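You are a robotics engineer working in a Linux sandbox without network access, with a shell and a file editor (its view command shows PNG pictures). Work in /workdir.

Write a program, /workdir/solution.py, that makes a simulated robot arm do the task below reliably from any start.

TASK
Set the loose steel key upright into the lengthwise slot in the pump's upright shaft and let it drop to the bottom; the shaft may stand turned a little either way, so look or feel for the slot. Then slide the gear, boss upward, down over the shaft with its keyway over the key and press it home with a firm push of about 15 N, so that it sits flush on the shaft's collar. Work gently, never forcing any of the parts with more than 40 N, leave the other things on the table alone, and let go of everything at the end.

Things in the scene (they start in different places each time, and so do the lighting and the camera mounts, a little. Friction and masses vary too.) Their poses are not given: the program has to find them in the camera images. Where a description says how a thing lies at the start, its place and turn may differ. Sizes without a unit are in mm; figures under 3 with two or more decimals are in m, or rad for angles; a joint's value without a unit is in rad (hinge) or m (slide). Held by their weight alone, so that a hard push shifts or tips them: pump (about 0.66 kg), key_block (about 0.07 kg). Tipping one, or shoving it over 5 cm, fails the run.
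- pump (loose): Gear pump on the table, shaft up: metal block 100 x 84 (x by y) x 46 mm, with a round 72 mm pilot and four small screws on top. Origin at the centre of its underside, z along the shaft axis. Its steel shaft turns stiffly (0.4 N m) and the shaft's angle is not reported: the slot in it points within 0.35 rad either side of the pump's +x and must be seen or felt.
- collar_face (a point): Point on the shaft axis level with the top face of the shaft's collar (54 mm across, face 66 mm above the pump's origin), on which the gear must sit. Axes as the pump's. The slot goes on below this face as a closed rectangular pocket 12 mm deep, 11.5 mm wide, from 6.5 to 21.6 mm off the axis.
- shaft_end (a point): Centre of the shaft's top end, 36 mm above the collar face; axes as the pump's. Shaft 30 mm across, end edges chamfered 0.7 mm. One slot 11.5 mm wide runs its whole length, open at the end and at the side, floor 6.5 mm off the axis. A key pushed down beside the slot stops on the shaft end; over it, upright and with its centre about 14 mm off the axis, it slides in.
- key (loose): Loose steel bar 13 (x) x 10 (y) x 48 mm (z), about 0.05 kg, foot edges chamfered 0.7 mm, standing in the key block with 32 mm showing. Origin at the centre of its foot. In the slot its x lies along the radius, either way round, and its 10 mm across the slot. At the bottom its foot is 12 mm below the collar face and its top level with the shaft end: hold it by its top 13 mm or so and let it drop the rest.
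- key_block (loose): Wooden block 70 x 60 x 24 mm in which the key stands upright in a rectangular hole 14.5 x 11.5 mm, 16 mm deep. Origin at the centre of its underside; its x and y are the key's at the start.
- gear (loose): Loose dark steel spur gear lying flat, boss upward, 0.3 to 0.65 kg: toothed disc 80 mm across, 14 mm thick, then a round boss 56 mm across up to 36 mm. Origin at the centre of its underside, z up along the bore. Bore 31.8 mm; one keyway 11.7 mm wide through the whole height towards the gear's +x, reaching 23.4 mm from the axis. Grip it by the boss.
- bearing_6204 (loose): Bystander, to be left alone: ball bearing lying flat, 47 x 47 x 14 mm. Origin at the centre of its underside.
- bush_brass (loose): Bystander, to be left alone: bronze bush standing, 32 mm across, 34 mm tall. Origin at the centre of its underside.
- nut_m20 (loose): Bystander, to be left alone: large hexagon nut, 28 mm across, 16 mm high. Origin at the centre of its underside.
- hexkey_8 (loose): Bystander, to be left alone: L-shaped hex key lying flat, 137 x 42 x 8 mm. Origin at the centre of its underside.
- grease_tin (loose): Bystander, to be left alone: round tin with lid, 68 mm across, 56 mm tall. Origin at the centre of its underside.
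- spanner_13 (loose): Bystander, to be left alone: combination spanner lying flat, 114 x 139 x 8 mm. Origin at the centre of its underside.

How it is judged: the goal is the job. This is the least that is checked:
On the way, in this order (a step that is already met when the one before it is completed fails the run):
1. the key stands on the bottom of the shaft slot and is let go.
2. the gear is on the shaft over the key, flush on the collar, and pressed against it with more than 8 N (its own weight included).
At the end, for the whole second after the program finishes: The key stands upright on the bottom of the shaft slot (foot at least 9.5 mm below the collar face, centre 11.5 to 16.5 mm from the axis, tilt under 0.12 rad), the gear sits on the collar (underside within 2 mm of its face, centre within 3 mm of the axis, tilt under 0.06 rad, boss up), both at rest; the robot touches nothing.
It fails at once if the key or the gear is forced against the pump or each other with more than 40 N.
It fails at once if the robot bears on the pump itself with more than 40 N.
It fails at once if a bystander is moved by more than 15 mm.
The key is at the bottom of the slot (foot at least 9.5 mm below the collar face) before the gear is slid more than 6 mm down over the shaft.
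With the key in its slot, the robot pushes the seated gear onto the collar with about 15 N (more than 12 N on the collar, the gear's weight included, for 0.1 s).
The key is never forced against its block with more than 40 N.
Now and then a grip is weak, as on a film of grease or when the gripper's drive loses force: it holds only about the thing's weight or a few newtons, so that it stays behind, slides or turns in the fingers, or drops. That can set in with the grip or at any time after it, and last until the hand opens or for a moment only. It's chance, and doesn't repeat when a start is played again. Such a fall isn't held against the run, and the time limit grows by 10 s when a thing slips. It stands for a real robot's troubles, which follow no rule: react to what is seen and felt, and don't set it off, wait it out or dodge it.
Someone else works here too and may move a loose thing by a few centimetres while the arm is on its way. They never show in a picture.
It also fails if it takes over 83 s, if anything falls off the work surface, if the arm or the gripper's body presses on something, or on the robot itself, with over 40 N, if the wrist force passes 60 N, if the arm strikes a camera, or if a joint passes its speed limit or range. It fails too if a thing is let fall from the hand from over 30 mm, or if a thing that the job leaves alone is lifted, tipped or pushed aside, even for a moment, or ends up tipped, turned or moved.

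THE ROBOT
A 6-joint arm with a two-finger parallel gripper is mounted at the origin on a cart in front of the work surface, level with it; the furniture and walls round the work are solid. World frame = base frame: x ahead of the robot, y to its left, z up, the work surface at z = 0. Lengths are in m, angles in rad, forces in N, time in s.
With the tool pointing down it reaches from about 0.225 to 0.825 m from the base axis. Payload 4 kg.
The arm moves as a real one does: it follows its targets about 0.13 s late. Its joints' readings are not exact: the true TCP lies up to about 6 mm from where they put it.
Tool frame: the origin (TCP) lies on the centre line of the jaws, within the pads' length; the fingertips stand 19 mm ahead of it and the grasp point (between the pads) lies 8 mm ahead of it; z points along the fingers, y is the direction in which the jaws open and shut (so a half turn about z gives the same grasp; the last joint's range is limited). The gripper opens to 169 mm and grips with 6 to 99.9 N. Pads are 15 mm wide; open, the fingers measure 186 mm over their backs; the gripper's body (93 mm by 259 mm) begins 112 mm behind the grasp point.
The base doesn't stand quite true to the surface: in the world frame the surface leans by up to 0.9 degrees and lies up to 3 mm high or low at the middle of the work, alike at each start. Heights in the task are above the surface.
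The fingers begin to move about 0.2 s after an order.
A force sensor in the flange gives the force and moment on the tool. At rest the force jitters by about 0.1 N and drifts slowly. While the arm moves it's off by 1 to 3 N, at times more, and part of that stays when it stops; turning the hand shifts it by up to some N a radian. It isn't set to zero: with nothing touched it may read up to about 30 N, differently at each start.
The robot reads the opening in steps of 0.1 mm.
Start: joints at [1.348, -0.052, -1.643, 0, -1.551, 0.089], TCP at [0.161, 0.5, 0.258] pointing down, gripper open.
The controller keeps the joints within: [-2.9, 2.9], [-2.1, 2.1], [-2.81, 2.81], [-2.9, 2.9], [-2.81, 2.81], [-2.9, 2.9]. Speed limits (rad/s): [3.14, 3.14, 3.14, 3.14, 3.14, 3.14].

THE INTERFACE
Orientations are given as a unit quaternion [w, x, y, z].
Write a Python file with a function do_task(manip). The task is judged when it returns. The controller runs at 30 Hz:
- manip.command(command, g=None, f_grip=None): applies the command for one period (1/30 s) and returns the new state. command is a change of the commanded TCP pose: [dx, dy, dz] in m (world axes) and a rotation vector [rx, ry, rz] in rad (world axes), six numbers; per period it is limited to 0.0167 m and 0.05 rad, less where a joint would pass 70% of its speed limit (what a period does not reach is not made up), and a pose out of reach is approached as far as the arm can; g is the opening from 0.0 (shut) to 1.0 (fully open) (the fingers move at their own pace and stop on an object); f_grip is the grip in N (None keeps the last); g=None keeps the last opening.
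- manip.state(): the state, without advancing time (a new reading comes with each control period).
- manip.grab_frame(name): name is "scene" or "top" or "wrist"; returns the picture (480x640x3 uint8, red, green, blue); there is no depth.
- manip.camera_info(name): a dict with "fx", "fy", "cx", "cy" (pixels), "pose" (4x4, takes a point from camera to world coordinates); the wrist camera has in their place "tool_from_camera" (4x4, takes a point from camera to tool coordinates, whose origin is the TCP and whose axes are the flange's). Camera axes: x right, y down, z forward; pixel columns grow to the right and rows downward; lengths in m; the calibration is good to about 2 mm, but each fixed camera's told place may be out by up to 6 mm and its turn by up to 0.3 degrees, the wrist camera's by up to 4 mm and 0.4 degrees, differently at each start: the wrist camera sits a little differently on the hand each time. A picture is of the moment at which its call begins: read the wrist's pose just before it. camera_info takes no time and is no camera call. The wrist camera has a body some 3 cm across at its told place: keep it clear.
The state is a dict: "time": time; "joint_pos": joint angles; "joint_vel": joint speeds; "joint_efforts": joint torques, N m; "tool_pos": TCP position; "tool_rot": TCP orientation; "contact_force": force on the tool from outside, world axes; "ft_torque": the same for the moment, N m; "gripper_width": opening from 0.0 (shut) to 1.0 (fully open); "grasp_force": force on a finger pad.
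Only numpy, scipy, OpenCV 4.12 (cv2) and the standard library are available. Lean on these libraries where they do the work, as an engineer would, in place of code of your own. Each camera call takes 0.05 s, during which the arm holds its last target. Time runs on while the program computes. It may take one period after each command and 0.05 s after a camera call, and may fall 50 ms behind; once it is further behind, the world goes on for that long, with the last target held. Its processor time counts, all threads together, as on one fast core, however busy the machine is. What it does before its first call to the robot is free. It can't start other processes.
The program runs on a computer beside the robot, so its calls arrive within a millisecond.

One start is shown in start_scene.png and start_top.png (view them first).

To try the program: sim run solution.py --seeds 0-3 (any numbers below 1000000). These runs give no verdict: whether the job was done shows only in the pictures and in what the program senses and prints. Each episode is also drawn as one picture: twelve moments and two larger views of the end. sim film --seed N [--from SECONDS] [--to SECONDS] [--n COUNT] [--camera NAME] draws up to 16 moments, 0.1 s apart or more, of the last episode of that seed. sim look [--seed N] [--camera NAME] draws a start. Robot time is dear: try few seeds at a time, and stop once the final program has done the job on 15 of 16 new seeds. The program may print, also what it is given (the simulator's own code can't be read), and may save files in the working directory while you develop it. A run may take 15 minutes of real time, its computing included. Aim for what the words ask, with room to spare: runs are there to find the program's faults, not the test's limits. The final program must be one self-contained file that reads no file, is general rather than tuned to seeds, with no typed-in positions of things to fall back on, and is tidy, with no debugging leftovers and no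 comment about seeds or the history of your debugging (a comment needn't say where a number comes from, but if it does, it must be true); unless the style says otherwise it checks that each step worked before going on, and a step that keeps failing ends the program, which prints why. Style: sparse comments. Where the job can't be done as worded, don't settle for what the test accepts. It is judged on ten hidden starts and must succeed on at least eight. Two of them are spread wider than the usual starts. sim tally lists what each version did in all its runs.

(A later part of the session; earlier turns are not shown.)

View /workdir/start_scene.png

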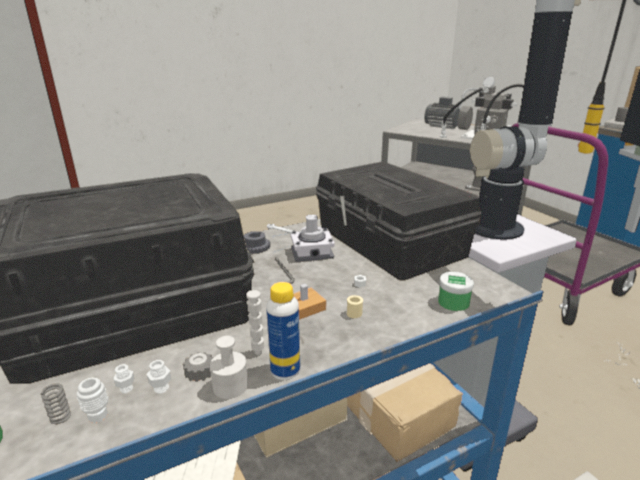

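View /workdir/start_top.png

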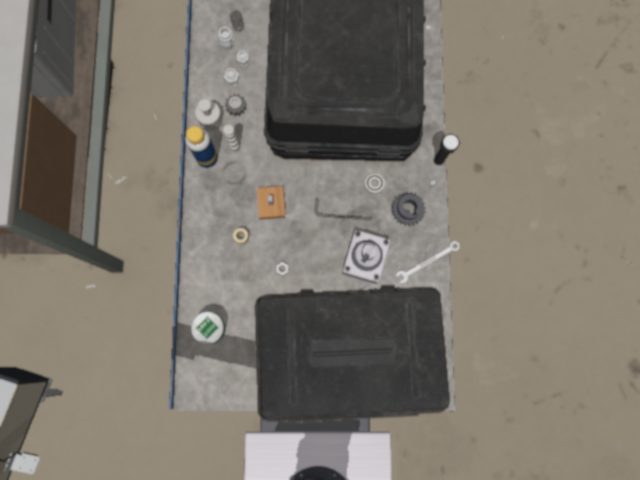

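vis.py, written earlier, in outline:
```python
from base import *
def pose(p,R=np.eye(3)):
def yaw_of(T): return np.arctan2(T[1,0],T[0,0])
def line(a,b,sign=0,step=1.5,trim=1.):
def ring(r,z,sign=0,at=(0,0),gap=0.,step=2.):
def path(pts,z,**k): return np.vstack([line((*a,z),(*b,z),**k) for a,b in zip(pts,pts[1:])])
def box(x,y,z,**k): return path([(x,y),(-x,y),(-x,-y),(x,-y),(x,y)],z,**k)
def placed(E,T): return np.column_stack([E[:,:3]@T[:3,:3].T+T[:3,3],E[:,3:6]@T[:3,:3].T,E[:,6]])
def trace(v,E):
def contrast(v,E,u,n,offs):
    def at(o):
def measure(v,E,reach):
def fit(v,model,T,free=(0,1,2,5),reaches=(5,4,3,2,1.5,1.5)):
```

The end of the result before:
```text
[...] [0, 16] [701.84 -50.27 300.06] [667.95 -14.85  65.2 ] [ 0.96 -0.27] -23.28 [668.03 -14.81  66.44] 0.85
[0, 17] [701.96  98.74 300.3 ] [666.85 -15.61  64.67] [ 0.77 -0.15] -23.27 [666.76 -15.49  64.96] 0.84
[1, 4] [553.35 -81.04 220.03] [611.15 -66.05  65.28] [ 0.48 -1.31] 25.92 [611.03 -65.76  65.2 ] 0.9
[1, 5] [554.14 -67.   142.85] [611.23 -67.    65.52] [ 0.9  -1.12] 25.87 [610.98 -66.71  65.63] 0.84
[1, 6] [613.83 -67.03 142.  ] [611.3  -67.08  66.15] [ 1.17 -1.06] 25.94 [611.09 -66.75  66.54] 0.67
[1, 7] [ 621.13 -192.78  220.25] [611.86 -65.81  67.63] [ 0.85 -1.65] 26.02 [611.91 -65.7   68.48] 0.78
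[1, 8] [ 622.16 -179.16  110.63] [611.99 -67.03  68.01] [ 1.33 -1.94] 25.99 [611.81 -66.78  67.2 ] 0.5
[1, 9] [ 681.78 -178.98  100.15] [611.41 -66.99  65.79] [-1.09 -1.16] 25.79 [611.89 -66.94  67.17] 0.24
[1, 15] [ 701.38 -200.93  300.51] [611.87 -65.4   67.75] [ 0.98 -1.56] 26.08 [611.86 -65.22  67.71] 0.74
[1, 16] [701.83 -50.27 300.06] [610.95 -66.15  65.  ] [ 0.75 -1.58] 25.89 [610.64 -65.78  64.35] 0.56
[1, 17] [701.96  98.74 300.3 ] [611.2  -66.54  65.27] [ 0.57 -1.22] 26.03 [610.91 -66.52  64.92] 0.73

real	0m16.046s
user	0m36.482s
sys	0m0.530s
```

```bash
cd /workdir; cat > t8.py <<'E'
from vis import *
import pickle,glob
from scipy.optimize import least_squares
np.set_printoptions(precision=2,suppress=True,linewidth=170)
def L(a,b,sign,n):
    a,b=np.array(a,float),np.array(b,float);d=(b-a)/np.linalg.norm(b-a);s=np.linspace(.12,.88,n)[:,None]
    return np.hstack([(a+s*(b-a))*MM,0*s+d,0*s+sign])
def pads(w,q):
    t,top,tip=q;E=[]
    for s in(-1,1):
        y=s*w/2;yo=s*(w/2+t)
        E+=[L((7.5,y,tip),(-7.5,y,tip),s,12),L((-7.5,y,tip),(-7.5,y,top),s,16),L((-7.5,yo,top),(7.5,yo,top),s,12),L((7.5,yo,top),(7.5,yo,tip),s,16)]
    E=np.vstack(E);E[:,6]*=-1;return E
q=np.array([2.,-36,19]);obs=[]
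for k,f in enumerate(sorted(glob.glob('d/e*.pk'))):
    V,log=pickle.load(open(f,'rb'))
    for i in(2,5,8,9):obs.append((k,View(V[i][1],V[i][2],V[i][2]['tool_from_camera']),V[i][4]['gripper_width']*169))
for k,f in enumerate(sorted(glob.glob('d/s*.pk'))):
    im,ci=pickle.load(open(f,'rb'))['wrist'];obs.append((k+1,View(im,ci,ci['tool_from_camera']),169))
Ts=[None]*3
for k,v,w in obs:
    T,s=fit(v,pads(w,q),np.eye(4),reaches=(10,8,6,4,3,2,1.5));Ts[k]=T
def upd(T,x): return pose(T[:3,3]+x[:3]*MM,Rot.from_rotvec(x[3:]*.01).as_matrix()@T[:3,:3])
for it in range(4):
    ms=[measure(v,placed(pads(w,q),Ts[k]),3 if it<2 else 1.5) for k,v,w in obs]
    def res(x):
        return np.concatenate([w*(((v.project(placed(pads(wd,[*x[:2],19]),upd(Ts[k],x[2+6*k:8+6*k]))[:,:3])-u)*n).sum(1)-e) for (k,v,wd),(u,n,e,w) in zip(obs,ms)])
    s=least_squares(res,np.r_[q[:2],np.zeros(18)],loss='cauchy',f_scale=.4);q[:2]=s.x[:2];Ts=[upd(Ts[k],s.x[2+6*k:8+6*k]) for k in range(3)]
print(q,np.median(abs(s.fun)))
for T in Ts:print(T[:3,3]/MM,Rot.from_matrix(T[:3,:3]).as_rotvec(degrees=True))
I=[]
for k,v,w in obs:
    T,s=fit(v,pads(w,q),np.eye(4),reaches=(10,8,6,4,3,2,1.5));print(k,round(w),T[:3,3]/MM,Rot.from_matrix(T[:3,:3]).as_rotvec(degrees=True),s)
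    if w>80:I.append(np.vstack([draw(v,[placed(pads(w,q),T)],np.array([0,sg*w/2,-12])*MM,50,4) for sg in(-1,1)]))
cv2.imwrite('m0.png',np.hstack(I[2:]))
for i in range(195,262,2): print(round(log[i][0]['time'],2),log[i][1]/MM,(log[i][0]['tool_pos']-log[i-4][1])/MM,log[i][0]['contact_force'])
E
time python3 t8.py
```

View /workdir/m0.png

```text
[  2.41 -49.74  19.  ] 0.2354287458820899
[-1.76  1.09 -2.02] [-0.36  0.02 -0.77]
[-0.78 -2.35 -2.99] [-0.12  0.5  -0.37]
[-1.49  1.22 -3.04] [-0.11 -0.37 -0.51]
0 51 [-2.59  0.84 -2.45] [ 0.    0.   -1.35] 0.7321428571428571
0 10 [-4.59  1.86  2.85] [ 0.    0.   -2.19] 0.5535714285714286
0 84 [-2.48  0.88 -2.  ] [ 0.    0.   -0.17] 0.7589285714285714
0 84 [-2.39  0.89 -1.99] [ 0.    0.   -0.26] 0.6875
1 51 [-0.9  -2.48 -3.7 ] [ 0.   0.  -1.3] 0.8303571428571429
1 10 [-1.91 -1.91 -0.91] [ 0.    0.   -2.65] 0.5089285714285714
1 84 [-1.   -2.42 -3.12] [ 0.   0.  -0.3] 0.8214285714285714
1 84 [-1.01 -2.43 -3.13] [ 0.    0.   -0.35] 0.8214285714285714
1 169 [-1.33 -2.44 -2.61] [ 0.    0.   -0.17] 0.75
2 169 [-2.04  1.21 -3.01] [ 0.    0.   -0.11] 0.8392857142857143
6.73 [552. -81. 220.] [ 0.87 -3.04  1.04] [ -4.55 -15.47  -4.52]
6.8 [552. -81. 220.] [ 1.03 -1.77  0.32] [ -4.04 -13.05  -6.61]
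6.87 [552. -81. 220.] [ 1.13 -1.51  0.03] [ -3.3  -12.03  -5.87]
6.93 [552. -81. 220.] [ 1.07 -1.87  0.03] [ -3.6  -11.85  -6.09]
7.0 [552. -81. 220.] [ 1.11 -1.62  0.03] [ -3.18 -12.08  -5.72]
7.07 [552. -81. 220.] [ 1.2  -1.    0.03] [ -3.19 -12.92  -5.83]
7.13 [552. -81. 220.] [ 1.35 -0.04  0.03] [-3.82 -9.97 -5.18]
7.25 [552.   -80.43 217.03] [ 1.31 -0.29  0.03] [ -4.29 -12.91  -5.7 ]
7.32 [552.   -78.8  208.58] [ 2.   -0.1  -0.38] [ -4.32 -13.26  -3.13]
7.38 [552.   -76.37 195.92] [ 2.79 -0.4  -1.59] [ -4.37 -13.44  -3.52]
7.45 [552.  -73.5 181. ] [ 2.84 -1.05 -1.76] [ -3.38 -12.57  -2.16]
7.52 [552.   -70.63 166.08] [ 2.36 -1.73 -1.73] [ -4.54 -13.01  -3.75]
7.58 [552.   -68.2  153.42] [ 2.13 -2.2  -1.03] [ -4.22 -12.83  -5.51]
7.65 [552.   -66.57 144.97] [ 1.88 -2.15  0.12] [ -4.43 -14.1   -6.01]
7.72 [552. -66. 142.] [ 1.67 -1.3   1.5 ] [ -3.65 -12.93  -5.97]
7.78 [552. -66. 142.] [ 1.49 -1.16  2.73] [ -4.18 -13.85  -6.31]
7.85 [552. -66. 142.] [ 1.61 -1.17  2.57] [ -4.35 -11.92  -6.18]
7.92 [552. -66. 142.] [ 1.94 -1.01  1.58] [ -4.18 -13.03  -5.5 ]
7.98 [552. -66. 142.] [ 2.13 -1.    1.24] [ -3.49 -13.25  -4.96]
8.05 [552. -66. 142.] [ 2.17 -1.    1.04] [ -3.66 -12.7   -5.11]
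8.12 [552. -66. 142.] [ 2.14 -1.    0.85] [ -3.72 -12.93  -4.66]
8.23 [554.97 -66.   142.  ] [ 2.07 -1.    0.53] [ -3.45 -12.29  -4.67]
8.3 [563.3 -66.  142. ] [ 2.36 -0.99 -0.85] [ -5.84 -12.59  -5.02]
8.37 [575.32 -66.   142.  ] [ 4.09 -1.01 -1.56] [ -6.79 -12.59  -4.91]
8.43 [588.68 -66.   142.  ] [ 5.11 -1.04 -1.31] [ -4.78 -12.19  -5.85]
8.5 [600.7 -66.  142. ] [ 4.72 -1.07 -1.17] [ -4.23 -12.46  -6.05]
8.57 [609.03 -66.   142.  ] [ 3.59 -1.11 -1.26] [ -4.05 -12.47  -6.29]
8.63 [612. -66. 142.] [ 3.07 -1.16 -1.47] [ -2.64 -12.01  -5.51]
8.7 [612. -66. 142.] [ 1.08 -1.17 -1.66] [ -2.64 -12.73  -6.34]
8.77 [612. -66. 142.] [ 0.51 -1.13 -1.5 ] [ -3.   -12.25  -5.86]
8.83 [612. -66. 142.] [ 1.32 -1.1  -1.07] [ -4.18 -12.49  -5.36]
8.9 [612. -66. 142.] [ 1.64 -1.07 -0.6 ] [ -4.41 -12.49  -5.34]
8.97 [612. -66. 142.] [ 1.78 -1.05 -0.23] [ -4.41 -12.54  -5.71]
9.03 [612. -66. 142.] [ 1.83 -1.03  0.  ] [ -4.01 -12.73  -5.96]

real	0m6.257s
user	0m19.793s
sys	0m0.199s
```

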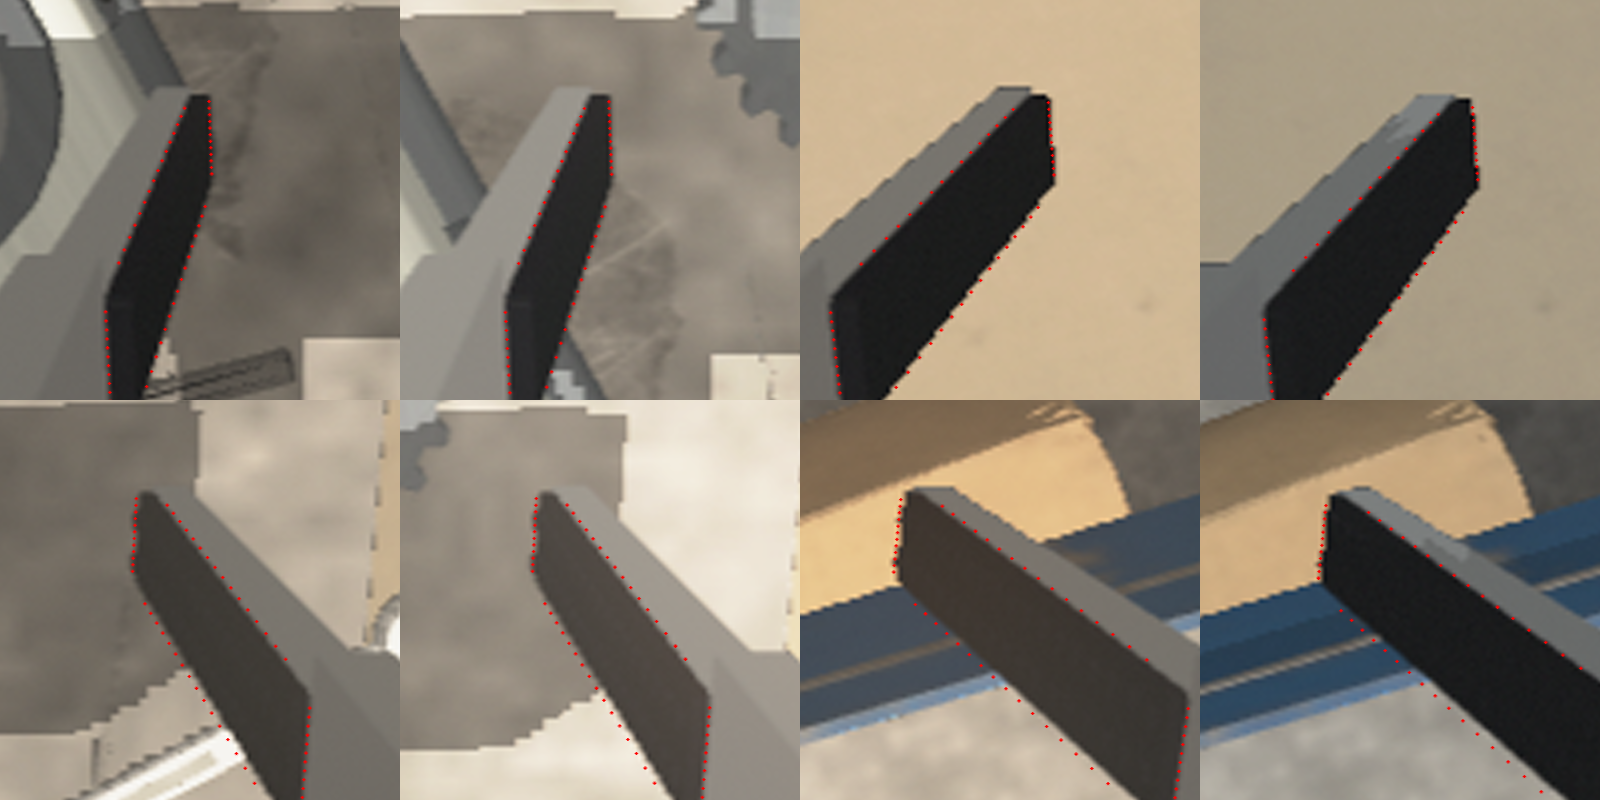

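```bash
cd /workdir; python3 - <<'E'
s=open('t8.py').read()
s=s.replace("t,top,tip=q;E=[]","t,top,hw,io,tip=q;E=[]").replace("y=s*w/2;","y=s*(w/2+io);").replace("7.5","hw").replace("[2.,-36,19]","[3,-49,6.6,0,18.5]")
s=s.replace("s,16)]\n","s,16),L((hw,yo,tip),(hw,y,tip),s,4),L((7.5,yo+s*4.5,19),(7.5,yo+s*.5,19),0,6)]\n")
s=s.replace("[*x[:2],19]","x[:5]").replace("2+6*k:8+6*k","5+6*k:11+6*k").replace("q[:2]","q[:5]").replace("s.x[:2]","s.x[:5]").replace("range(195,262,2)","()").replace("for i in(2,5,8,9)","for i in(2,3,7,8,9)")
open('t8.py','w').write(s)
E
python3 t8.py
```

```text
[  2.77 -49.72   6.59  -0.01  18.18] 0.1371686050665622
[-2.3   1.16 -0.7 ] [-0.29  0.02  0.08]
[-1.03 -2.31 -1.92] [-0.03 -0.05 -0.16]
[-1.66  1.24 -2.37] [ 0.    0.15 -0.27]
0 51 [-2.33  1.08 -0.29] [ 0.    0.   -0.11] 0.9090909090909091
0 51 [-2.34  1.08 -0.32] [ 0.    0.   -0.06] 0.9318181818181818
0 84 [-2.26  1.06 -0.76] [0.   0.   0.18] 0.9545454545454546
0 84 [-2.31  1.09 -0.63] [0.   0.   0.16] 0.8939393939393939
0 84 [-2.29  1.1  -0.59] [0.   0.   0.14] 0.9393939393939394
1 51 [-1.02 -2.32 -1.84] [ 0.    0.   -0.35] 0.9621212121212122
1 51 [-1.03 -2.32 -1.82] [ 0.    0.   -0.32] 0.9545454545454546
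1 84 [-0.99 -2.33 -1.94] [ 0.    0.   -0.26] 0.9696969696969697
1 84 [-1.02 -2.32 -1.9 ] [ 0.    0.   -0.25] 0.9772727272727273
1 84 [-1.02 -2.33 -1.93] [ 0.    0.   -0.25] 0.9848484848484849
1 169 [-1.07 -2.35 -1.97] [ 0.    0.   -0.09] 0.8560606060606061
2 169 [-1.71  1.25 -2.35] [ 0.    0.   -0.27] 0.8712121212121212
```

```bash
cd /workdir; cat > solution.py <<'E'
"""Set a key into a pump shaft's slot, then slide a gear over both and press it home."""
import cv2
import numpy as np
from scipy.spatial.transform import Rotation as Rot

cv2.setNumThreads(1)

MM = 1e-3
DT = 1 / 30
STROKE = 169 * MM
TIP = 19 * MM
COLLAR = 66 * MM
SHAFT_END = 102 * MM
KEY_LENGTH = 48 * MM
KEY_RADIUS = 13.9 * MM
KEY_HOLD = 12 * MM
GEAR_TIPS = 17 * MM
KEY_GRIP, GEAR_GRIP, PRESS = 25.0, 38.0, 15.0
CRUISE = 0.145

# Keep-out boxes (low corner, high corner) round the fixed furniture on the bench.
FURNITURE = np.array([
    [[0.15, -0.26, -1], [0.462, -0.05, 0.172]],
    [[0.15, -0.05, -1], [0.452, 0.145, 0.172]],
    [[0.768, -0.23, -1], [1.3, 0.13, 0.205]],
    [[0.785, -0.23, -1], [1.3, 0.13, 0.228]],
    [[0.745, 0.18, -1], [1.3, 0.31, 0.172]],
    [[0.745, -0.31, -1], [0.80, -0.255, 0.135]]])


class Failure(Exception):
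    """A step did not work."""


# ---------------------------------------------------------------- geometry

def turn(vector):
    return Rot.from_rotvec(vector).as_matrix()


def pose(p=(0, 0, 0), R=np.eye(3)):
    T = np.eye(4)
    T[:3, :3], T[:3, 3] = R, p
    return T


def spin(angle):
    return pose(R=turn([0, 0, angle]))


def wrap(angle, period=2 * np.pi):
    return (angle + period / 2) % period - period / 2


def heading(T):
    return np.arctan2(T[1, 0], T[0, 0])


def lean_of(up):
    """The x and y of the rotation vector that takes the vertical to `up`."""
    return np.array([-up[1], up[0]]) / np.sinc(np.arccos(np.clip(up[2], -1, 1)) / np.pi)


def apply(T, points):
    return np.asarray(points) @ T[:3, :3].T + T[:3, 3]


FLIP = np.diag([1.0, -1, -1, 1])


def hand_pose(q):
    """Tool pose from hand coordinates: x, y, z, two of lean, and an unwrapped yaw."""
    return pose(q[:3], turn([q[3], q[4], 0])) @ spin(q[5]) @ FLIP


def hand_coords(T, near):
    lean = lean_of(-T[:3, 2])
    yaw = heading(turn([*-lean, 0]) @ T[:3, :3])
    return np.r_[T[:3, 3], lean, near + wrap(yaw - near)]


def cuboid(xs, ys, zs):
    return np.array([(x, y, z) for x in xs for y in ys for z in zs]) * MM


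def cylinder(r, *zs):
    return np.vstack([ring(r, z, step=r / 4)[:, :3] for z in zs])


def clearance(q, spread=0.045):
    """Distance from the hand, its camera and its load to the furniture."""
    body = cuboid((-47, 0, 47), np.linspace(-130, 130, 9), (-104, -200))
    points = apply(hand_pose(q), np.vstack([body, [[0.079, -0.015, -0.205], [0, 0, TIP], [0, 0, -0.05]]]))
    radii = np.r_[np.zeros(len(body)), 0.02, spread, spread]
    gap = np.maximum(FURNITURE[:, None, 0] - points, points - FURNITURE[:, None, 1])
    return (np.linalg.norm(np.maximum(gap, 0), axis=2) + np.minimum(gap.max(2), 0) - radii).min()


def wrist_allows(q):
    return abs(np.arctan2(q[1], q[0]) + 0.08 - q[5]) < 2.75


# ---------------------------------------------------------------- edge models
# One row per sample: point, tangent, polarity (1: brighter on the left, 0: unknown). Arguments in mm.

def line(a, b, sign=0, step=1.2):
    a, b = np.array(a, float), np.array(b, float)
    length = np.linalg.norm(b - a)
    d = (b - a) / length
    trim = max(0.8, 0.08 * length)
    s = np.linspace(trim, length - trim, max(2, int(length / step)))[:, None]
    return np.hstack([(a + s * d) * MM, np.tile([*d, sign], (len(s), 1))])


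def ring(r, z, sign=0, at=(0, 0), gap=0.0, step=2.0):
    n = max(10, int(2 * (np.pi - gap) * r / step))
    a = gap + (np.arange(n) + 0.5) / n * 2 * (np.pi - gap)
    c, s, one = np.cos(a), np.sin(a), np.ones(n)
    return np.column_stack([(at[0] + r * c) * MM, (at[1] + r * s) * MM, z * MM * one, -s, c, 0 * one, sign * one])


def path(corners, z, **options):
    return np.vstack([line((*a, z), (*b, z), **options) for a, b in zip(corners, corners[1:])])


def rectangle(x, y, z, **options):
    return path([(x, y), (-x, y), (-x, -y), (x, -y), (x, y)], z, **options)


def placed(edges, T):
    return np.column_stack([apply(T, edges[:, :3]), edges[:, 3:6] @ T[:3, :3].T, edges[:, 6]])


def pad_edges(width):
    edges = []
    for s in (-1, 1):
        face, back = s * width / MM / 2, s * (width / MM / 2 + 2.8)
        x, tip, root = 6.6, 18.2, -49.7
        edges += [line((x, face, tip), (-x, face, tip), -s), line((-x, face, tip), (-x, face, root), -s, 4),
                  line((-x, back, root), (x, back, root), -s), line((x, back, root), (x, back, tip), -s, 4),
                  line((x, back, tip), (x, face, tip), -s, 0.7), line((7.5, back + 5 * s, 19), (7.5, back, 19), 0, 0.8)]
    return np.vstack(edges)


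PILOT = ring(36, 48.6, -1)
SCREWS = np.vstack([ring(r, 49, -1, (x, y), step=1.3) for x in (-41, 41) for y in (-33, 33) for r in (2.6, 6)])
COLLAR_RIM = ring(26.9, 66, 1)
SLOT = np.vstack([path([(13.4, -5.75), (6.5, -5.75), (6.5, 5.75), (13.4, 5.75)], 102, sign=1, step=0.8),
                  path([(14, 5.75), (21.6, 5.75), (21.6, -5.75), (14, -5.75)], 66, sign=1, step=0.8)])
BLOCK = rectangle(35, 30, 24, step=2)
KEY_TOP = rectangle(6.5, 5, 48, step=0.8)
BOSS = np.vstack([ring(15.9, 36, gap=0.45, step=1.2), ring(28, 36)])
KEYWAY = path([(14.8, -5.85), (23.4, -5.85), (23.4, 5.85), (14.8, 5.85)], 36, step=0.8)
TOOTH = path([(35.6, -2.6), (39.8, -1.5), (39.8, 1.5), (35.6, 2.6), (35.1, 6.7)], 14, step=2)
TEETH = np.vstack([placed(TOOTH, spin((k + 0.5) * np.pi / 12)) for k in range(24)])
KEY_SOLID = cuboid((-7.5, 7.5), (-6, 6), (0, 48))
GEAR_SOLID = np.vstack([cylinder(41.5, 0, 14), cylinder(29, 36)])


# ---------------------------------------------------------------- vision

class View:
    """A picture with its camera pose and a mask of what the hand hides."""

    def __init__(self, image, info, T, solids=()):
        self.image, self.values = image, image.astype(np.float32)
        self.R, self.t = T[:3, :3], T[:3, 3]
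        self.K = np.array([[info["fx"], 0, info["cx"]], [0, info["fy"], info["cy"]], [0, 0, 1]])
        self.hidden = self.silhouette(solids)

    def project(self, points):
        c = (points - self.t) @ self.R @ self.K.T
        return c[..., :2] / c[..., 2:]

    def silhouette(self, solids):
        mask = np.ones(self.image.shape[:2], np.uint8)
        mask[3:-3, 3:-3] = 0
        for solid in solids:
            cv2.fillConvexPoly(mask, cv2.convexHull(self.project(solid).round().astype(np.int32)), 1)
        return mask

    def visible(self, edges, T, *solids):
        mask = self.hidden | self.silhouette([apply(T, s) for s in solids]) if solids else self.hidden
        u = np.clip(self.project(apply(T, edges[:, :3])).round().astype(int), 0, np.array(mask.shape[::-1]) - 1)
        return edges[mask[u[:, 1], u[:, 0]] == 0]

    def plan(self, centre, z, half, res, image=None):
        """The picture resampled on a level plane (columns along x, rows along y), and its corner."""
        n = np.round(np.broadcast_to(half, 2) / res).astype(int)
        corner = np.asarray(centre[:2]) - n * res
        H = self.K @ self.R.T @ np.column_stack([[res, 0, 0], [0, res, 0], np.r_[corner, z] - self.t])
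        return cv2.warpPerspective(self.image if image is None else image, H, tuple(2 * n + 1),
                                   flags=cv2.INTER_LINEAR | cv2.WARP_INVERSE_MAP), corner

    def profiles(self, edges, offsets):
        """Each sample's pixel, its normal, and the edge strength at offsets along that normal."""
        u = self.project(edges[:, :3])
        t = self.project(edges[:, :3] + 1e-4 * edges[:, 3:6]) - u
        n = t[:, ::-1] * [1, -1] / np.linalg.norm(t, axis=1, keepdims=True)
        left, right = (cv2.remap(self.values, (u[:, None] + (offsets + s)[:, None] * n[:, None]).astype(np.float32),
                                 None, cv2.INTER_LINEAR, borderMode=cv2.BORDER_REPLICATE) for s in (0.75, -0.75))
        d = left - right
        return u, n, np.where(edges[:, 6:] * d.sum(2) < 0, 0, np.sqrt((d * d).mean(2)))

    def best(self, edges, poses):
        """Index of the pose at which the edges show most clearly."""
        scores = []
        for k in range(0, len(poses), 50):
            batch = np.vstack([placed(edges, T) for T in poses[k:k + 50]])
            g = self.profiles(batch, np.array([-0.5, 0.5]))[2].max(1)
            scores.extend((g / (g + 10)).reshape(-1, len(edges)).mean(1))
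        return int(np.argmax(scores))

    def scan(self, edges, T, angles):
        poses = [T @ spin(a) for a in angles]
        return poses[self.best(edges, poses)]

    def fit(self, edges, T, free=(0, 1, 2, 5), reaches=(4, 3, 2, 1.5, 1.5)):
        """Refine the free parts of a pose (shifts, then turns, in its own axes); also the share of edges found."""
        if len(edges) < 8:
            return T, 0.0
        free, rows = list(free), np.arange(len(edges))
        damping = np.diag(np.repeat([1e5, 1e2], 3)[free])
        for reach in reaches:
            world = placed(edges, T)
            offsets = np.arange(-reach - 0.5, reach + 0.51, 0.5)
            u, n, g = self.profiles(world, offsets)
            a, b, c, offsets = g[:, :-2], g[:, 1:-1], g[:, 2:], offsets[1:-1]
            merit = np.where((b >= a) & (b > c) & (b > 3), np.sqrt(b) * np.exp(-0.5 * (offsets / reach) ** 2), 0)
            k = merit.argmax(1)
            a, b, c = a[rows, k], b[rows, k], c[rows, k]
            error = offsets[k] + np.clip(0.25 * (a - c) / np.minimum(a - 2 * b + c, -1e-6), -0.25, 0.25)
            weight = strength = np.where(merit[rows, k] > 0, np.minimum(b / 15, 1), 0)
            G = np.column_stack([((self.project(world[:, :3] + 1e-5 * axis) - u) * n).sum(1) / 1e-5
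                                 for axis in T[:3, :3].T])
            J, x = np.hstack([G, np.cross(edges[:, :3], G)])[:, free], np.zeros(6)
            for _ in range(4):
                x[free] = np.linalg.solve(J.T @ (J * weight[:, None]) + damping, J.T @ (weight * error))
                rest = error - J @ x[free]
                weight = strength / (1 + (4 * rest / reach) ** 2)
            T = T @ pose(x[:3], turn(x[3:]))
        return T, np.mean((strength > 0) & (abs(rest) < 0.7))

    def circles(self, near, z, radii, count=3):
        """Likeliest centres, round `near`, of concentric level circles at height z."""
        res = 0.8 * MM
        image, corner = self.plan(near, z, 0.075 + max(radii), res)
        gx, gy = (cv2.Sobel(image, cv2.CV_32F, *d, scale=0.25) for d in ((1, 0), (0, 1)))
        field = np.dstack([(gx * gx - gy * gy).sum(2), 2 * (gx * gy).sum(2)])
        field /= (gx * gx + gy * gy).sum(2, keepdims=True) + 150
        X, Y = grid(max(radii) + 2 * MM, res)
        band = sum(np.exp(-(np.hypot(X, Y) - r / MM) ** 2) / r for r in radii)
        angle = 2 * np.arctan2(Y, X)
        kernel = np.dstack([band * np.cos(angle), band * np.sin(angle)]).astype(np.float32)
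        score = cv2.matchTemplate(field, kernel, cv2.TM_CCORR)
        for _ in range(count):
            at = cv2.minMaxLoc(score)[3]
            cv2.circle(score, at, 5, 0, -1)
            yield corner + (np.array(at) + len(X) // 2) * res


def grid(half, res):
    a = np.arange(-round(half / res), round(half / res) + 1) * res / MM
    return np.meshgrid(a, a)


def spot(view, z, templates):
    """Place on the bench of the best match among grey templates (2 mm cells, NaN to ignore)."""
    image, corner = view.plan((0.61, 0), z, (0.23, 0.37), 2 * MM)
    grey = cv2.cvtColor(image, cv2.COLOR_RGB2GRAY).astype(np.float32)
    hits = []
    for t in templates:
        t = cv2.GaussianBlur(np.nan_to_num(t - np.nanmean(t)).astype(np.float32), (0, 0), 1)
        hits.append(cv2.minMaxLoc(cv2.matchTemplate(grey, t, cv2.TM_CCOEFF_NORMED))[1::2])
    return pose([*(corner + (np.array(max(hits)[1]) + len(templates[0]) // 2) * 2 * MM), 0])


def spot_pump(view):
    X, Y = grid(0.066, 2 * MM)
    R, templates = np.hypot(X, Y), []
    for a in np.arange(0, np.pi, np.pi / 24):
        U, V = abs(X * np.cos(a) + Y * np.sin(a)), abs(Y * np.cos(a) - X * np.sin(a))
        zones = [R < 27, R < 36, np.hypot(U - 41, V - 33) < 6, (U < 50) & (V < 42), (U < 56) & (V < 48)]
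        templates.append(np.select(zones, [0.7, 0.3, 0, 1, 0.3], np.nan))
    return spot(view, 46 * MM, templates)


def spot_gear(view):
    R = np.hypot(*grid(0.05, 2 * MM))
    return spot(view, 14 * MM, [np.select([R < 13, R < 39, R < 50], [0.5, 0, 1], np.nan)])


def spot_block(view, near=(0.61, 0), half=(0.2, 0.31)):
    res = 1.5 * MM
    image, corner = view.plan(near, 24 * MM, half, res)
    wood = cv2.inRange(cv2.cvtColor(image, cv2.COLOR_RGB2HSV), (4, 100, 60), (22, 255, 255))
    found = []
    for contour in cv2.findContours(wood, cv2.RETR_EXTERNAL, cv2.CHAIN_APPROX_SIMPLE)[0]:
        centre, (w, h), angle = cv2.minAreaRect(contour)
        misfit = abs(max(w, h) * res - 0.07) + abs(min(w, h) * res - 0.06)
        if misfit < 0.035 and cv2.contourArea(contour) > 0.5 * w * h:
            yaw = wrap(np.radians(angle) + (h > w) * np.pi / 2, np.pi)
            found.append((misfit, pose([*(corner + np.array(centre) * res), 0]) @ spin(yaw)))
    if not found:
        raise Failure("the key block is not to be seen")
    return min(found, key=lambda f: f[0])[1]


def choose(fits, least, what):
    T, score = max(fits, key=lambda f: f[1])
    note(what, T, score)
    if score < least:
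        raise Failure(f"the {what} is not to be seen")
    return T


def fit_pump(view, T):
    shaft = cylinder(16, 66, 102)
    edges = np.vstack([view.visible(np.vstack([PILOT, SCREWS]), T, shaft, cylinder(28, 49, 66)),
                       view.visible(COLLAR_RIM, T, shaft)])
    return view.fit(edges, T), edges


def find_pump(view, last):
    fits = [fit_pump(view, last)[0]]
    if fits[0][1] < 0.65:
        for centre in view.circles(last[:2, 3], last[2, 3] + 48.6 * MM, [36 * MM]):
            T = pose([*centre - last[:2, 2] * 48.6 * MM, last[2, 3]], last[:3, :3])
            fits.append(fit_pump(view, view.scan(SCREWS, T, np.arange(-1.57, 1.57, 0.025)))[0])
    return fit_pump(view, choose(fits, 0.5, "pump"))[0][0]


def find_slot(view, pump):
    """The slot's angle from the pump frame's x (which is only known up to a half turn)."""
    span = np.arange(-0.5, 0.5, 0.02)
    T = view.scan(SLOT, pump, np.r_[span, span + np.pi])
    T = choose([view.fit(SLOT, T, (5,), (2, 1.5, 1.5))], 0.4, "slot")
    return heading(np.linalg.inv(pump) @ T)


def fit_gear(view, T, free=(0, 1, 2, 5), reaches=(3, 2, 1.5, 1.5)):
    edges = np.vstack([view.visible(np.vstack([BOSS, KEYWAY]), T), view.visible(TEETH, T, cylinder(29, 14, 36))])
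    return view.fit(edges, T, free, reaches)


def find_gear(view, last):
    fits = [fit_gear(view, last)]
    for centre in view.circles(last[:2, 3], last[2, 3] + 36 * MM, [15.9 * MM, 28 * MM]):
        T = pose([*centre - last[:2, 2] * 36 * MM, last[2, 3]], last[:3, :3])
        T = view.fit(view.visible(BOSS, T), T, (0, 1), (2, 1.5))[0]
        T = view.scan(KEYWAY, T, np.arange(0, 2 * np.pi, 0.03))
        fits.append(fit_gear(view, view.scan(TEETH, T, np.arange(-0.12, 0.121, 0.015))))
    return choose(fits, 0.45, "gear")


def find_key_in_block(view, near, lean):
    rough = spot_block(view, near, 0.12)
    rough[:3, :3] = lean @ rough[:3, :3]
    starts = (rough, rough @ spin(np.pi / 2))
    block = choose([view.fit(view.visible(BLOCK, T), view.fit(view.visible(BLOCK, T), T, (0, 1, 5), (6, 4, 3))[0])
                    for T in starts], 0.5, "key block")
    guesses = [block @ pose([x * MM, y * MM, 8 * MM]) for x in (-0.7, 0, 0.7) for y in (-0.7, 0, 0.7)]
    return choose([view.fit(KEY_TOP, guesses[view.best(KEY_TOP, guesses)], (0, 1), (1.5, 1.5))], 0.45, "key")


# ---------------------------------------------------------------- arm

class Arm:
    """Moves the TCP, as the joints report it, in hand coordinates."""

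    def __init__(self, manip):
        self.manip, self.state = manip, manip.state()
        self.goal = hand_coords(self.pose, 0.0)
        self.sent, self.trim = self.pose, np.zeros(6)
        self.zero = np.array(self.state["contact_force"])
        self.lens = manip.camera_info("wrist")
        self.mount = np.array(self.lens["tool_from_camera"])
        self.load = None

    @property
    def pose(self):
        return pose(self.state["tool_pos"], Rot.from_quat(np.roll(self.state["tool_rot"], -1)).as_matrix())

    @property
    def coords(self):
        return hand_coords(self.pose, self.goal[5])

    @property
    def width(self):
        return self.state["gripper_width"] * STROKE

    @property
    def force(self):
        return self.state["contact_force"] - self.zero

    def step(self, q=None, width=None, grip=None):
        if q is not None:
            self.goal = np.array(q, float)
        T = hand_pose(self.goal + self.trim)
        change = np.r_[T[:3, 3] - self.sent[:3, 3], Rot.from_matrix(T[:3, :3] @ self.sent[:3, :3].T).as_rotvec()]
        self.state = self.manip.command(change, None if width is None else width / STROKE, grip)
        self.sent = T

    def wait(self, seconds):
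        """Hold still; the mean force meanwhile."""
        readings = []
        for _ in range(round(seconds / DT)):
            self.step()
            readings.append(self.force)
        return np.mean(readings, axis=0)

    def tare(self):
        self.zero = self.zero + self.wait(0.17)

    def move(self, q, speed=0.35, accel=1.0):
        start, d = self.goal, q - self.goal
        length, angle = np.linalg.norm(d[:3]), np.linalg.norm(d[3:])
        seconds = max(1.88 * length / speed, 1.88 * angle / 1.4, np.sqrt(5.8 * length / accel), np.sqrt(angle), DT)
        for u in np.linspace(0, 1, int(np.ceil(seconds / DT)) + 1)[1:]:
            self.step(start + d * u ** 3 * (10 - 15 * u + 6 * u * u))

    def travel(self, q, floor=CRUISE):
        """Go to q, crossing no lower than `floor` and as much higher as the furniture asks."""
        for height in np.arange(floor, 0.34, 0.015):
            a, b = self.goal.copy(), np.array(q, float)
            a[2], b[2] = max(a[2], height), max(b[2], height)
            if min(clearance(w) for w in np.linspace(a, b, 20)) > 0.012:
                break
        for w in (a, b, q):
            if np.abs(w - self.goal).max() > 1e-5:
                self.move(w)

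    def settle(self, tolerance=0.2 * MM, seconds=1.5):
        """Trim out the servo's standing error."""
        self.wait(0.2)
        good = 0
        for _ in range(round(seconds / DT)):
            error = self.goal - self.coords
            good = good + 1 if np.abs(error * [1, 1, 0.5, 0.05, 0.05, 0.05]).max() < tolerance else 0
            if good >= 4:
                break
            self.trim = np.clip(self.trim + 0.1 * error, -0.01, 0.01)
            self.step()
        note("settle", error / MM)

    def jaws(self, width, grip=None):
        self.step(width=width, grip=grip)
        self.wait(0.27)
        widths = [self.width]
        while len(widths) < 60 and (len(widths) < 5 or np.ptp(widths[-5:]) > 0.15 * MM):
            self.step()
            widths.append(self.width)

    def advance(self, distance, speed, limit):
        """Go along the fingers, holding the line; False if a force over `limit` stops the hand first."""
        start, axis = self.goal.copy(), np.r_[hand_pose(self.goal)[:3, 2], 0, 0, 0]
        n = int(np.ceil(abs(distance) / speed / DT))
        for s in np.r_[np.linspace(0, distance, n + 1)[1:], [distance] * 4]:
            self.step(start + s * axis)
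            if self.force[2] > limit:
                return False
            error = self.goal - self.coords
            self.trim[:2] += 0.05 * (error - (error @ axis) * axis)[:2]
        return True

    def retreat(self, distance, speed=0.15):
        self.move(self.goal - distance * np.r_[hand_pose(self.goal)[:3, 2], 0, 0, 0], speed)

    def calibrate(self):
        """Correct the wrist camera's mount from where it sees the finger pads."""
        view = View(self.manip.grab_frame("wrist"), self.lens, self.mount)
        edges = pad_edges(self.width)
        guesses = [pose(p) for p in cuboid(np.arange(-6, 6.1), np.arange(-5, 5.1), (-3, 0, 3))]
        T = choose([view.fit(edges, guesses[view.best(edges, guesses)])], 0.5, "pair of finger pads")
        self.mount = np.linalg.inv(T) @ self.mount

    def look(self):
        self.state = self.manip.state()
        T, w = self.pose, self.width / MM / 2
        solids = [cuboid((-47, 48), (-130, 130), (-104,))]
        for s in (-1, 1):
            solids.append(np.vstack([cuboid((-9, 9), (s * (w - 1), s * (w + 10)), (20,)),
                                     cuboid((-12, 12), (s * (w - 1), s * (w + 20)), (-50,))]))
            solids.append(cuboid((-20, 20), (s * w, s * (w + 55)), (-85, -104)))
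        if self.load is not None:
            solids.append(self.load)
        return View(self.manip.grab_frame("wrist"), self.lens, T @ self.mount, [apply(T, s) for s in solids])

    def overview(self):
        info = self.manip.camera_info("top")
        return View(self.manip.grab_frame("top"), info, np.array(info["pose"]))


# ---------------------------------------------------------------- the job

class Job:
    def __init__(self, manip):
        self.arm = Arm(manip)
        self.arm.calibrate()
        view = self.arm.overview()
        self.pump, self.gear, self.key = spot_pump(view), spot_gear(view), spot_block(view)
        self.slot, self.lean = 0.0, np.zeros(2)

    @property
    def shaft(self):
        return self.pump @ spin(self.slot)

    @property
    def level(self):
        return turn([*self.lean, 0])

    def look_at(self, T, yaw=0.0, back=0.06, height=CRUISE):
        q = np.r_[T[0, 3] - back * np.cos(yaw), T[1, 3] - back * np.sin(yaw), height, self.lean, yaw]
        while clearance(q) < 0.015:
            q[2] += 0.005
        self.arm.travel(q, height)
        self.arm.wait(0.3)
        return self.arm.look()

    def survey_pump(self):
        view = self.look_at(self.pump, back=0.1)
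        T = find_pump(view, self.pump)
        self.pump = view.fit(fit_pump(view, T)[1], T, range(6), (2, 2, 1.5, 1.5))[0]
        self.lean = lean_of(self.pump[:3, 2])
        self.slot = find_slot(view, self.pump)

    def pick_key(self):
        arm = self.arm
        arm.step(width=40 * MM)
        self.key = find_key_in_block(self.look_at(self.key, back=0.03), self.key[:2, 3], self.level)
        for _ in range(3):
            self.key = self.key @ spin(np.pi * (self.key[0, 0] < 0))
            grasp = pose([0, 0, KEY_LENGTH - KEY_HOLD + TIP]) @ FLIP
            above = grasp @ pose([0, 0, -0.02])
            q = hand_coords(self.key @ above, 0)
            note("clear", clearance(hand_coords(self.key @ grasp, 0), 0.02))
            arm.travel(q, q[2])
            arm.settle(0.5 * MM)
            before, self.key = self.key, find_key_in_block(arm.look(), self.key[:2, 3], self.level)
            if np.linalg.norm((before - self.key)[:2, 3]) < 3 * MM:
                break
        self.key = self.key @ spin(np.pi * (self.key[0, 0] < 0))
        arm.move(hand_coords(self.key @ above, 0))
        arm.tare()
        if not arm.advance(0.02, 0.03, 6):
            raise Failure("the fingers met something above the key")
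        arm.settle(0.3 * MM)
        arm.jaws(0, KEY_GRIP)
        held = np.linalg.inv(arm.pose) @ self.key
        note("held", held, arm.width)
        held = pose([held[0, 3], 0, held[2, 3]]) @ FLIP
        self.key_in_hand(held)
        arm.retreat(0.025, 0.06)
        arm.wait(0.2)
        arm.load = apply(held, KEY_SOLID)
        return self.key_in_hand(held)

    def key_in_hand(self, held):
        view = self.arm.look()
        T, score = view.fit(KEY_TOP, self.arm.pose @ held, (0,), (2, 1.5, 1.5))
        held = np.linalg.inv(self.arm.pose) @ T
        note("key in hand", held, score, self.arm.width)
        return held

    def line_up(self, target, held, yaw):
        arm = self.arm
        for k in range(4):
            q = hand_coords(self.shaft @ target @ np.linalg.inv(held), yaw)
            far = np.linalg.norm((q - arm.goal)[:3])
            arm.move(q)
            arm.settle(0.15 * MM if far < 2 * MM else 0.6 * MM)
            if far < 2 * MM:
                return
            self.pump = find_pump(arm.look(), self.pump)

    def set_key(self):
        arm = self.arm
        held = self.pick_key()
        yaw = wrap(heading(self.shaft), np.pi)
        view = self.look_at(self.pump, yaw, height=0.172)
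        self.pump = find_pump(view, self.pump)
        note("slot again", self.slot, find_slot(view, self.pump))
        held = self.key_in_hand(held)
        target = pose([KEY_RADIUS, 0, SHAFT_END + 4 * MM]) @ spin(np.pi * (self.shaft[0, 0] < 0))
        self.line_up(target, held, yaw)
        self.key_in_hand(held)
        arm.tare()
        if not (arm.advance(8 * MM, 0.008, 4) and arm.advance(held[2, 3] - TIP - 5.5 * MM, 0.02, 6)):
            raise Failure("the key does not enter the slot")
        note("in", arm.force)
        arm.jaws(24 * MM)
        arm.load = None
        arm.retreat(0.02)
        self.pump = find_pump(self.look_at(self.pump, arm.goal[5], 0.09), self.pump)

    def plan_gear(self):
        """Hand yaws for taking the gear and for fitting it."""
        change = heading(self.shaft) - heading(self.gear)
        options = []
        for a in np.arange(-3.1, 3.1, 0.05):
            take = np.r_[self.gear[:2, 3], GEAR_TIPS + TIP, 0, 0, a]
            for b in a + wrap(change) + np.array([-2, 0, 2]) * np.pi:
                put = np.r_[self.pump[:2, 3], COLLAR + GEAR_TIPS + TIP, 0, 0, b]
                if wrist_allows(take) and wrist_allows(put):
                    room = min(clearance(take, 0.02), clearance(put, 0.02))
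                    options.append((min(room, 0.025) - 0.002 * (abs(a - self.arm.goal[5]) + abs(b - a)), room, a, b))
        note("plan", max(options))
        return max(options)[2:]

    def fit_gear(self):
        arm = self.arm
        arm.step(width=72 * MM)
        self.gear = find_gear(self.look_at(self.gear), pose(self.gear[:3, 3], self.level))
        a, b = self.plan_gear()
        for k in range(4):
            q = np.r_[apply(self.gear, [0, 0, GEAR_TIPS + TIP + 0.03]), self.lean, a]
            far = np.linalg.norm((q - arm.goal)[:2])
            arm.travel(q, CRUISE if k == 0 else q[2])
            arm.settle(0.5 * MM)
            if k and far < 3 * MM:
                break
            self.gear = find_gear(arm.look(), self.gear)
        arm.tare()
        if not arm.advance(0.03, 0.035, 7):
            raise Failure("the fingers met something above the gear")
        arm.jaws(0, GEAR_GRIP)
        arm.tare()
        held = np.linalg.inv(arm.pose) @ self.gear
        note("held", held, arm.width)
        held = self.gear_in_hand(held)
        arm.retreat(0.015, 0.05)
        arm.wait(0.2)
        weight = -arm.wait(0.2)[2]
        note("weight", weight)
        held = self.gear_in_hand(held)
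        arm.load = apply(held, GEAR_SOLID)
        self.pump = find_pump(self.look_at(self.pump, b, 0.07, 0.16), self.pump)
        held = self.gear_in_hand(held)
        self.line_up(pose([0, 0, SHAFT_END + 5 * MM]), held, b)
        self.gear_in_hand(held)
        arm.tare()
        if not (arm.advance(9 * MM, 0.008, 4) and arm.advance(28 * MM, 0.02, 8)):
            raise Failure("the gear does not pass over the shaft")
        arm.advance(10 * MM, 0.005, 4)
        for _ in range(50):
            arm.step(arm.goal + [0, 0, np.clip((arm.force[2] - PRESS - weight) * 5e-6, -1e-4, 1e-4), 0, 0, 0])
        note("pressed", arm.force, np.linalg.inv(self.shaft) @ arm.pose @ held)
        arm.jaws(72 * MM)
        arm.retreat(0.05)

    def gear_in_hand(self, held):
        view = self.arm.look()
        T, score = fit_gear(view, self.arm.pose @ held)
        note("gear 6", np.linalg.inv(self.arm.pose) @ fit_gear(view, T, range(6))[0])
        held = np.linalg.inv(self.arm.pose) @ T
        note("gear in hand", held, score, self.arm.width)
        return held


def do_task(manip):
    try:
        job = Job(manip)
        job.survey_pump()
        job.set_key()
        job.fit_gear()
    except Failure as failure:
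        print("Stopped:", failure)
E
cat > devtail.py <<'E'

import pickle as _pk, time as _t, traceback as _tb
np.set_printoptions(precision=2,suppress=True,linewidth=200)
_L={'s':[],'v':[],'n':[]}
def _f(x):
    if isinstance(x,np.ndarray) and x.shape==(4,4): return f"{x[:3,3]/MM} yaw {heading(x):.3f} tilt {np.degrees(x[:2,2])}"
    if isinstance(x,(float,np.floating)): return f"{x:.4f}"
    if isinstance(x,tuple): return ' '.join(map(_f,x))
    return str(x)
def note(*a):
    t=_L['s'][-1][0]['time'] if _L['s'] else 0
    _L['n'].append((t,len(_L['v'])-1,a))
    if VERBOSE: print(f"{t:5.1f} v{len(_L['v'])-1}",*map(_f,a))
_step=Arm.step
def _s(self,*a,**k):
    _L['arm']=self
    try: _step(self,*a,**k)
    finally: _L['s'].append((self.state,self.goal.copy(),self.trim.copy(),self.zero.copy()))
Arm.step=_s
_vi=View.__init__
def _v(self,image,info,T,solids=()):
    _vi(self,image,info,T,solids);_L['v'].append((image,info,T,solids,_L['arm'].pose if 'arm' in _L else None))
View.__init__=_v
_do=do_task
def do_task(m):
    try:_do(m)
    except Exception:print(_tb.format_exc())
    finally:
        _L.pop('arm',0);n=f'/workdir/d/r{_t.time_ns()%10**13}.pk';_pk.dump(_L,open(n,'wb'));print('LOG',n)
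E
cat > run.sh <<'E'
#!/bin/bash
# run.sh seeds verbose [extra.py]
cd /workdir; (cat solution.py; echo "VERBOSE=${2:-0}"; cat devtail.py $3) > dev.py
sim run dev.py --seeds $1 > out.txt
awk '/^seed [0-9]+:/{s=$2;sub(":","",s)} /LOG/{system("mv "$2" d/run"s".pk")}' out.txt
grep -v -e LOG -e drawn -e printed: out.txt | sed 's/(forces smoothed.*limit)//'
E
chmod +x run.sh; time ./run.sh 1-2 1
```

```text
seed 1: ran (45.45 s)
  peaks : {'wrist_N': 12.18, 'joint_speed': 0.52}
      0.0 v0 pair of finger pads [-1.13 -2.34 -1.9 ] yaw -0.001 tilt [0. 0.] 0.8571
      4.4 v2 pump [612.12 -68.1   -2.84] yaw 0.451 tilt [0. 0.] 0.9356
      4.4 v2 slot [611.43 -66.61  -2.08] yaw -2.833 tilt [ 0.75 -1.63] 1.0000
      6.2 v3 key block [608.84 175.94   0.81] yaw -0.558 tilt [ 0.75 -1.63] 0.9692
      6.2 v3 key [609.12 176.12   8.82] yaw -0.558 tilt [ 0.75 -1.63] 0.9286
      6.2 v3 clear 0.0250
      8.7 v3 settle [ 0.55 -0.37 -0.04 -0.1  -0.23 -0.96]
      8.7 v4 key block [612.68 173.61   1.52] yaw -0.559 tilt [ 0.75 -1.63] 1.0000
      8.7 v4 key [612.99 173.62   9.52] yaw -0.559 tilt [ 0.75 -1.63] 0.5536
      8.7 v4 clear 0.0212
      9.6 v4 settle [-0.39 -0.07  0.15 -0.07 -0.53  0.24]
      9.6 v5 key block [612.98 173.48   1.53] yaw -0.560 tilt [ 0.75 -1.63] 0.9851
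      9.6 v5 key [614.09 173.23   9.51] yaw -0.560 tilt [ 0.75 -1.63] 0.5714
     11.1 v5 settle [ 0.29 -0.04 -0.18  0.26 -0.36  0.16]
     11.6 v5 held [ 0.36 -0.09 55.04] yaw 0.000 tilt [-0.01  0.03] 0.0097
     11.6 v6 key in hand [ 0.97  0.   55.04] yaw -0.000 tilt [0. 0.] 0.2857 0.0097
     12.6 v7 key in hand [ 0.52 -0.   55.04] yaw 0.000 tilt [0. 0.] 0.2679 0.0097
     15.1 v8 pump [611.57 -67.25  -1.73] yaw 0.451 tilt [ 0.75 -1.63] 0.9496
     15.1 v8 slot [611.57 -67.25  -1.73] yaw -2.835 tilt [ 0.75 -1.63] 0.9355
     15.1 v8 slot again 2.9990 2.9972
     15.1 v9 key in hand [ 1.12 -0.   55.04] yaw 0.000 tilt [ 0. -0.] 0.2679 0.0097
     16.1 v9 settle [-0.04  0.18 -0.19  2.37  3.49 -0.12]
     16.1 v10 pump [611.58 -67.49  -1.43] yaw 0.451 tilt [ 0.75 -1.63] 0.9462
     17.9 v10 settle [ 0.05  0.15 -0.01 -0.05 -0.07  0.22]
     17.9 v11 key in hand [ 1.15 -0.   55.04] yaw 0.000 tilt [ 0. -0.] 0.2857 0.0097
     20.9 v11 in [ 0.45 -1.11 -0.84]
     23.0 v12 pump [611.7  -67.46  -1.61] yaw 0.450 tilt [ 0.75 -1.63] 0.9188
     24.2 v13 gear [ 687.35 -182.87   -2.18] yaw 0.858 tilt [ 0.75 -1.63] 0.7995
     24.2 v13 plan -0.0011 0.0043 0.1000 2.6910
     25.9 v13 settle [-0.39 -0.22 -0.46  0.04  0.15 -1.03]
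     25.9 v14 gear [ 687.5  -183.72   -2.08] yaw 0.857 tilt [ 0.75 -1.63] 0.8351
     26.7 v14 settle [ 0.47  0.09  0.54 -0.24 -0.98  0.22]
     28.5 v14 held [-0.06  0.33 36.49] yaw -0.759 tilt [0.04 0.02] 0.0551
     28.5 v15 gear 6 [ 0.31  0.21 39.34] yaw -0.759 tilt [-1.65 -0.62]
     28.5 v15 gear in hand [ 0.1  -0.16 36.27] yaw -0.758 tilt [0.04 0.02] 0.8169 0.0551
     29.5 v15 weight 4.8759
     29.5 v16 gear 6 [ 0.3   0.24 39.37] yaw -0.761 tilt [-1.63 -0.69]
     29.5 v16 gear in hand [ 0.01 -0.14 36.75] yaw -0.758 tilt [0.04 0.02] 0.8472 0.0551
     34.2 v17 pump [612.93 -68.11  -0.9 ] yaw 0.451 tilt [ 0.75 -1.63] 0.9716
     34.2 v18 gear 6 [ 0.01 -0.14 36.75] yaw -0.758 tilt [0.04 0.02]
     34.2 v18 gear in hand [ 0.01 -0.14 36.75] yaw -0.758 tilt [0.04 0.02] 0.0000 0.0551
     35.5 v18 settle [ 0.23 -0.1  -0.01 -1.41  2.54  0.25]
     35.5 v19 pump [612.71 -68.4   -1.95] yaw 0.452 tilt [ 0.75 -1.63] 0.8626
     37.4 v19 settle [ 0.38  0.    0.76 -0.67 -0.73  0.77]
     37.4 v20 gear 6 [ 0.01 -0.14 36.75] yaw -0.758 tilt [0.04 0.02]
     37.4 v20 gear in hand [ 0.01 -0.14 36.75] yaw -0.758 tilt [0.04 0.02] 0.0000 0.0551
     43.0 v20 pressed [-3.74  1.62 15.83] [-0.14  0.02 66.8 ] yaw -0.004 tilt [ 0.02 -0.01]
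seed 2: ran (44.27 s)
  peaks : {'wrist_N': 11.78, 'joint_speed': 0.45}; upsets: ['pump was moved 19 mm at 4.1 s']
      0.0 v0 pair of finger pads [-2.39  1.13 -0.83] yaw 0.003 tilt [0. 0.] 0.7937
      4.7 v2 pump [669.5  -14.65  -1.99] yaw -0.407 tilt [0. 0.] 0.9188
      4.7 v2 slot [669.34 -14.74  -1.96] yaw 2.817 tilt [0.18 0.1 ] 0.8871
      6.0 v3 key block [538.12 107.6    0.36] yaw -0.219 tilt [0.18 0.1 ] 1.0000
      6.0 v3 key [538.6  107.25   8.36] yaw -0.219 tilt [0.18 0.1 ] 0.9286
      6.0 v3 clear 0.0130
      7.5 v3 settle [-0.09  0.41  0.02  0.06 -0.27  0.43]
      7.5 v4 key block [538.01 107.22  -0.87] yaw -0.220 tilt [0.18 0.1 ] 1.0000
      7.5 v4 key [538.27 106.85   7.13] yaw -0.220 tilt [0.18 0.1 ] 0.9643
      9.1 v4 settle [ 0.22 -0.2  -0.28 -0.42  0.36 -0.63]
      9.6 v4 held [ 0.37  0.11 54.98] yaw 0.000 tilt [-0.01 -0.01] 0.0098
      9.6 v5 key in hand [ 0.37  0.   54.98] yaw -0.000 tilt [ 0. -0.] 0.7143 0.0098
     10.6 v6 key in hand [ 0.38  0.   54.98] yaw 0.000 tilt [ 0. -0.] 0.7143 0.0098
     12.6 v7 pump [669.21 -14.4   -1.87] yaw -0.407 tilt [0.18 0.1 ] 0.9524
     12.6 v7 slot [669.21 -14.4   -1.87] yaw 2.812 tilt [0.18 0.1 ] 0.5645
     12.6 v7 slot again -3.0598 -3.0637
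     12.6 v8 key in hand [ 0.49  0.   54.98] yaw -0.000 tilt [ 0. -0.] 0.6786 0.0098
     13.6 v8 settle [-0.4  -0.43 -0.36 -0.49  1.27 -0.86]
     13.6 v9 pump [669.29 -14.34  -1.71] yaw -0.405 tilt [0.18 0.1 ] 0.9565
     15.4 v9 settle [-0.38  0.44 -0.13  0.37  0.86  0.59]
     15.4 v10 key in hand [ 0.5  -0.   54.98] yaw -0.000 tilt [ 0. -0.] 0.6964 0.0098
     18.4 v10 in [-0.49 -0.35  3.59]
     20.4 v11 pump [670.95 -11.15  -1.94] yaw -0.433 tilt [0.18 0.1 ] 0.9440
     21.7 v12 gear [ 610.46 -110.05   -1.24] yaw -0.014 tilt [0.18 0.1 ] 0.7604
     21.7 v12 plan 0.0141 0.0306 -2.6500 0.1547
     26.4 v12 settle [-0.31 -0.05  0.01 -7.28  1.85 -0.34]
     26.4 v13 gear [ 610.77 -110.75   -1.79] yaw -0.027 tilt [0.18 0.1 ] 0.8500
     26.9 v13 settle [ 0.17  0.09  0.44 -3.82  0.49 -0.32]
     28.7 v13 held [ 0.05  0.01 35.88] yaw -2.623 tilt [-0.07  0.08] 0.0552
     28.7 v14 gear 6 [ 0.41  0.36 36.92] yaw -2.632 tilt [-0.9  -0.88]
     28.7 v14 gear in hand [ 0.26 -0.02 35.98] yaw -2.627 tilt [-0.07  0.08] 0.8871 0.0552
     29.7 v14 weight 4.8610
     29.7 v15 gear 6 [ 0.46  0.4  36.96] yaw -2.633 tilt [-0.97 -0.9 ]
     29.7 v15 gear in hand [ 0.26 -0.03 36.  ] yaw -2.628 tilt [-0.07  0.08] 0.8889 0.0552
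     34.7 v16 pump [671.25 -11.05  -1.51] yaw -0.433 tilt [0.18 0.1 ] 0.9338
     34.7 v17 gear 6 [ 0.26 -0.03 36.  ] yaw -2.628 tilt [-0.07  0.08]
     34.7 v17 gear in hand [ 0.26 -0.03 36.  ] yaw -2.628 tilt [-0.07  0.08] 0.0000 0.0552
     35.7 v17 settle [-0.12  0.04 -0.04  5.67  1.42 -0.06]
     35.7 v18 pump [671.19 -11.21  -1.77] yaw -0.433 tilt [0.18 0.1 ] 0.8722
     36.4 v18 settle [ 0.    0.11  0.08  1.49 -0.21  0.29]
     36.4 v19 gear 6 [ 0.26 -0.03 36.  ] yaw -2.628 tilt [-0.07  0.08]
     36.4 v19 gear in hand [ 0.26 -0.03 36.  ] yaw -2.628 tilt [-0.07  0.08] 0.0000 0.0552
     41.7 v19 pressed [-1.04 -0.33 15.61] [-0.04  0.33 67.54] yaw -0.001 tilt [ 0.03 -0.  ]
2 run

real	2m41.722s
user	0m0.082s
sys	0m0.046s
```

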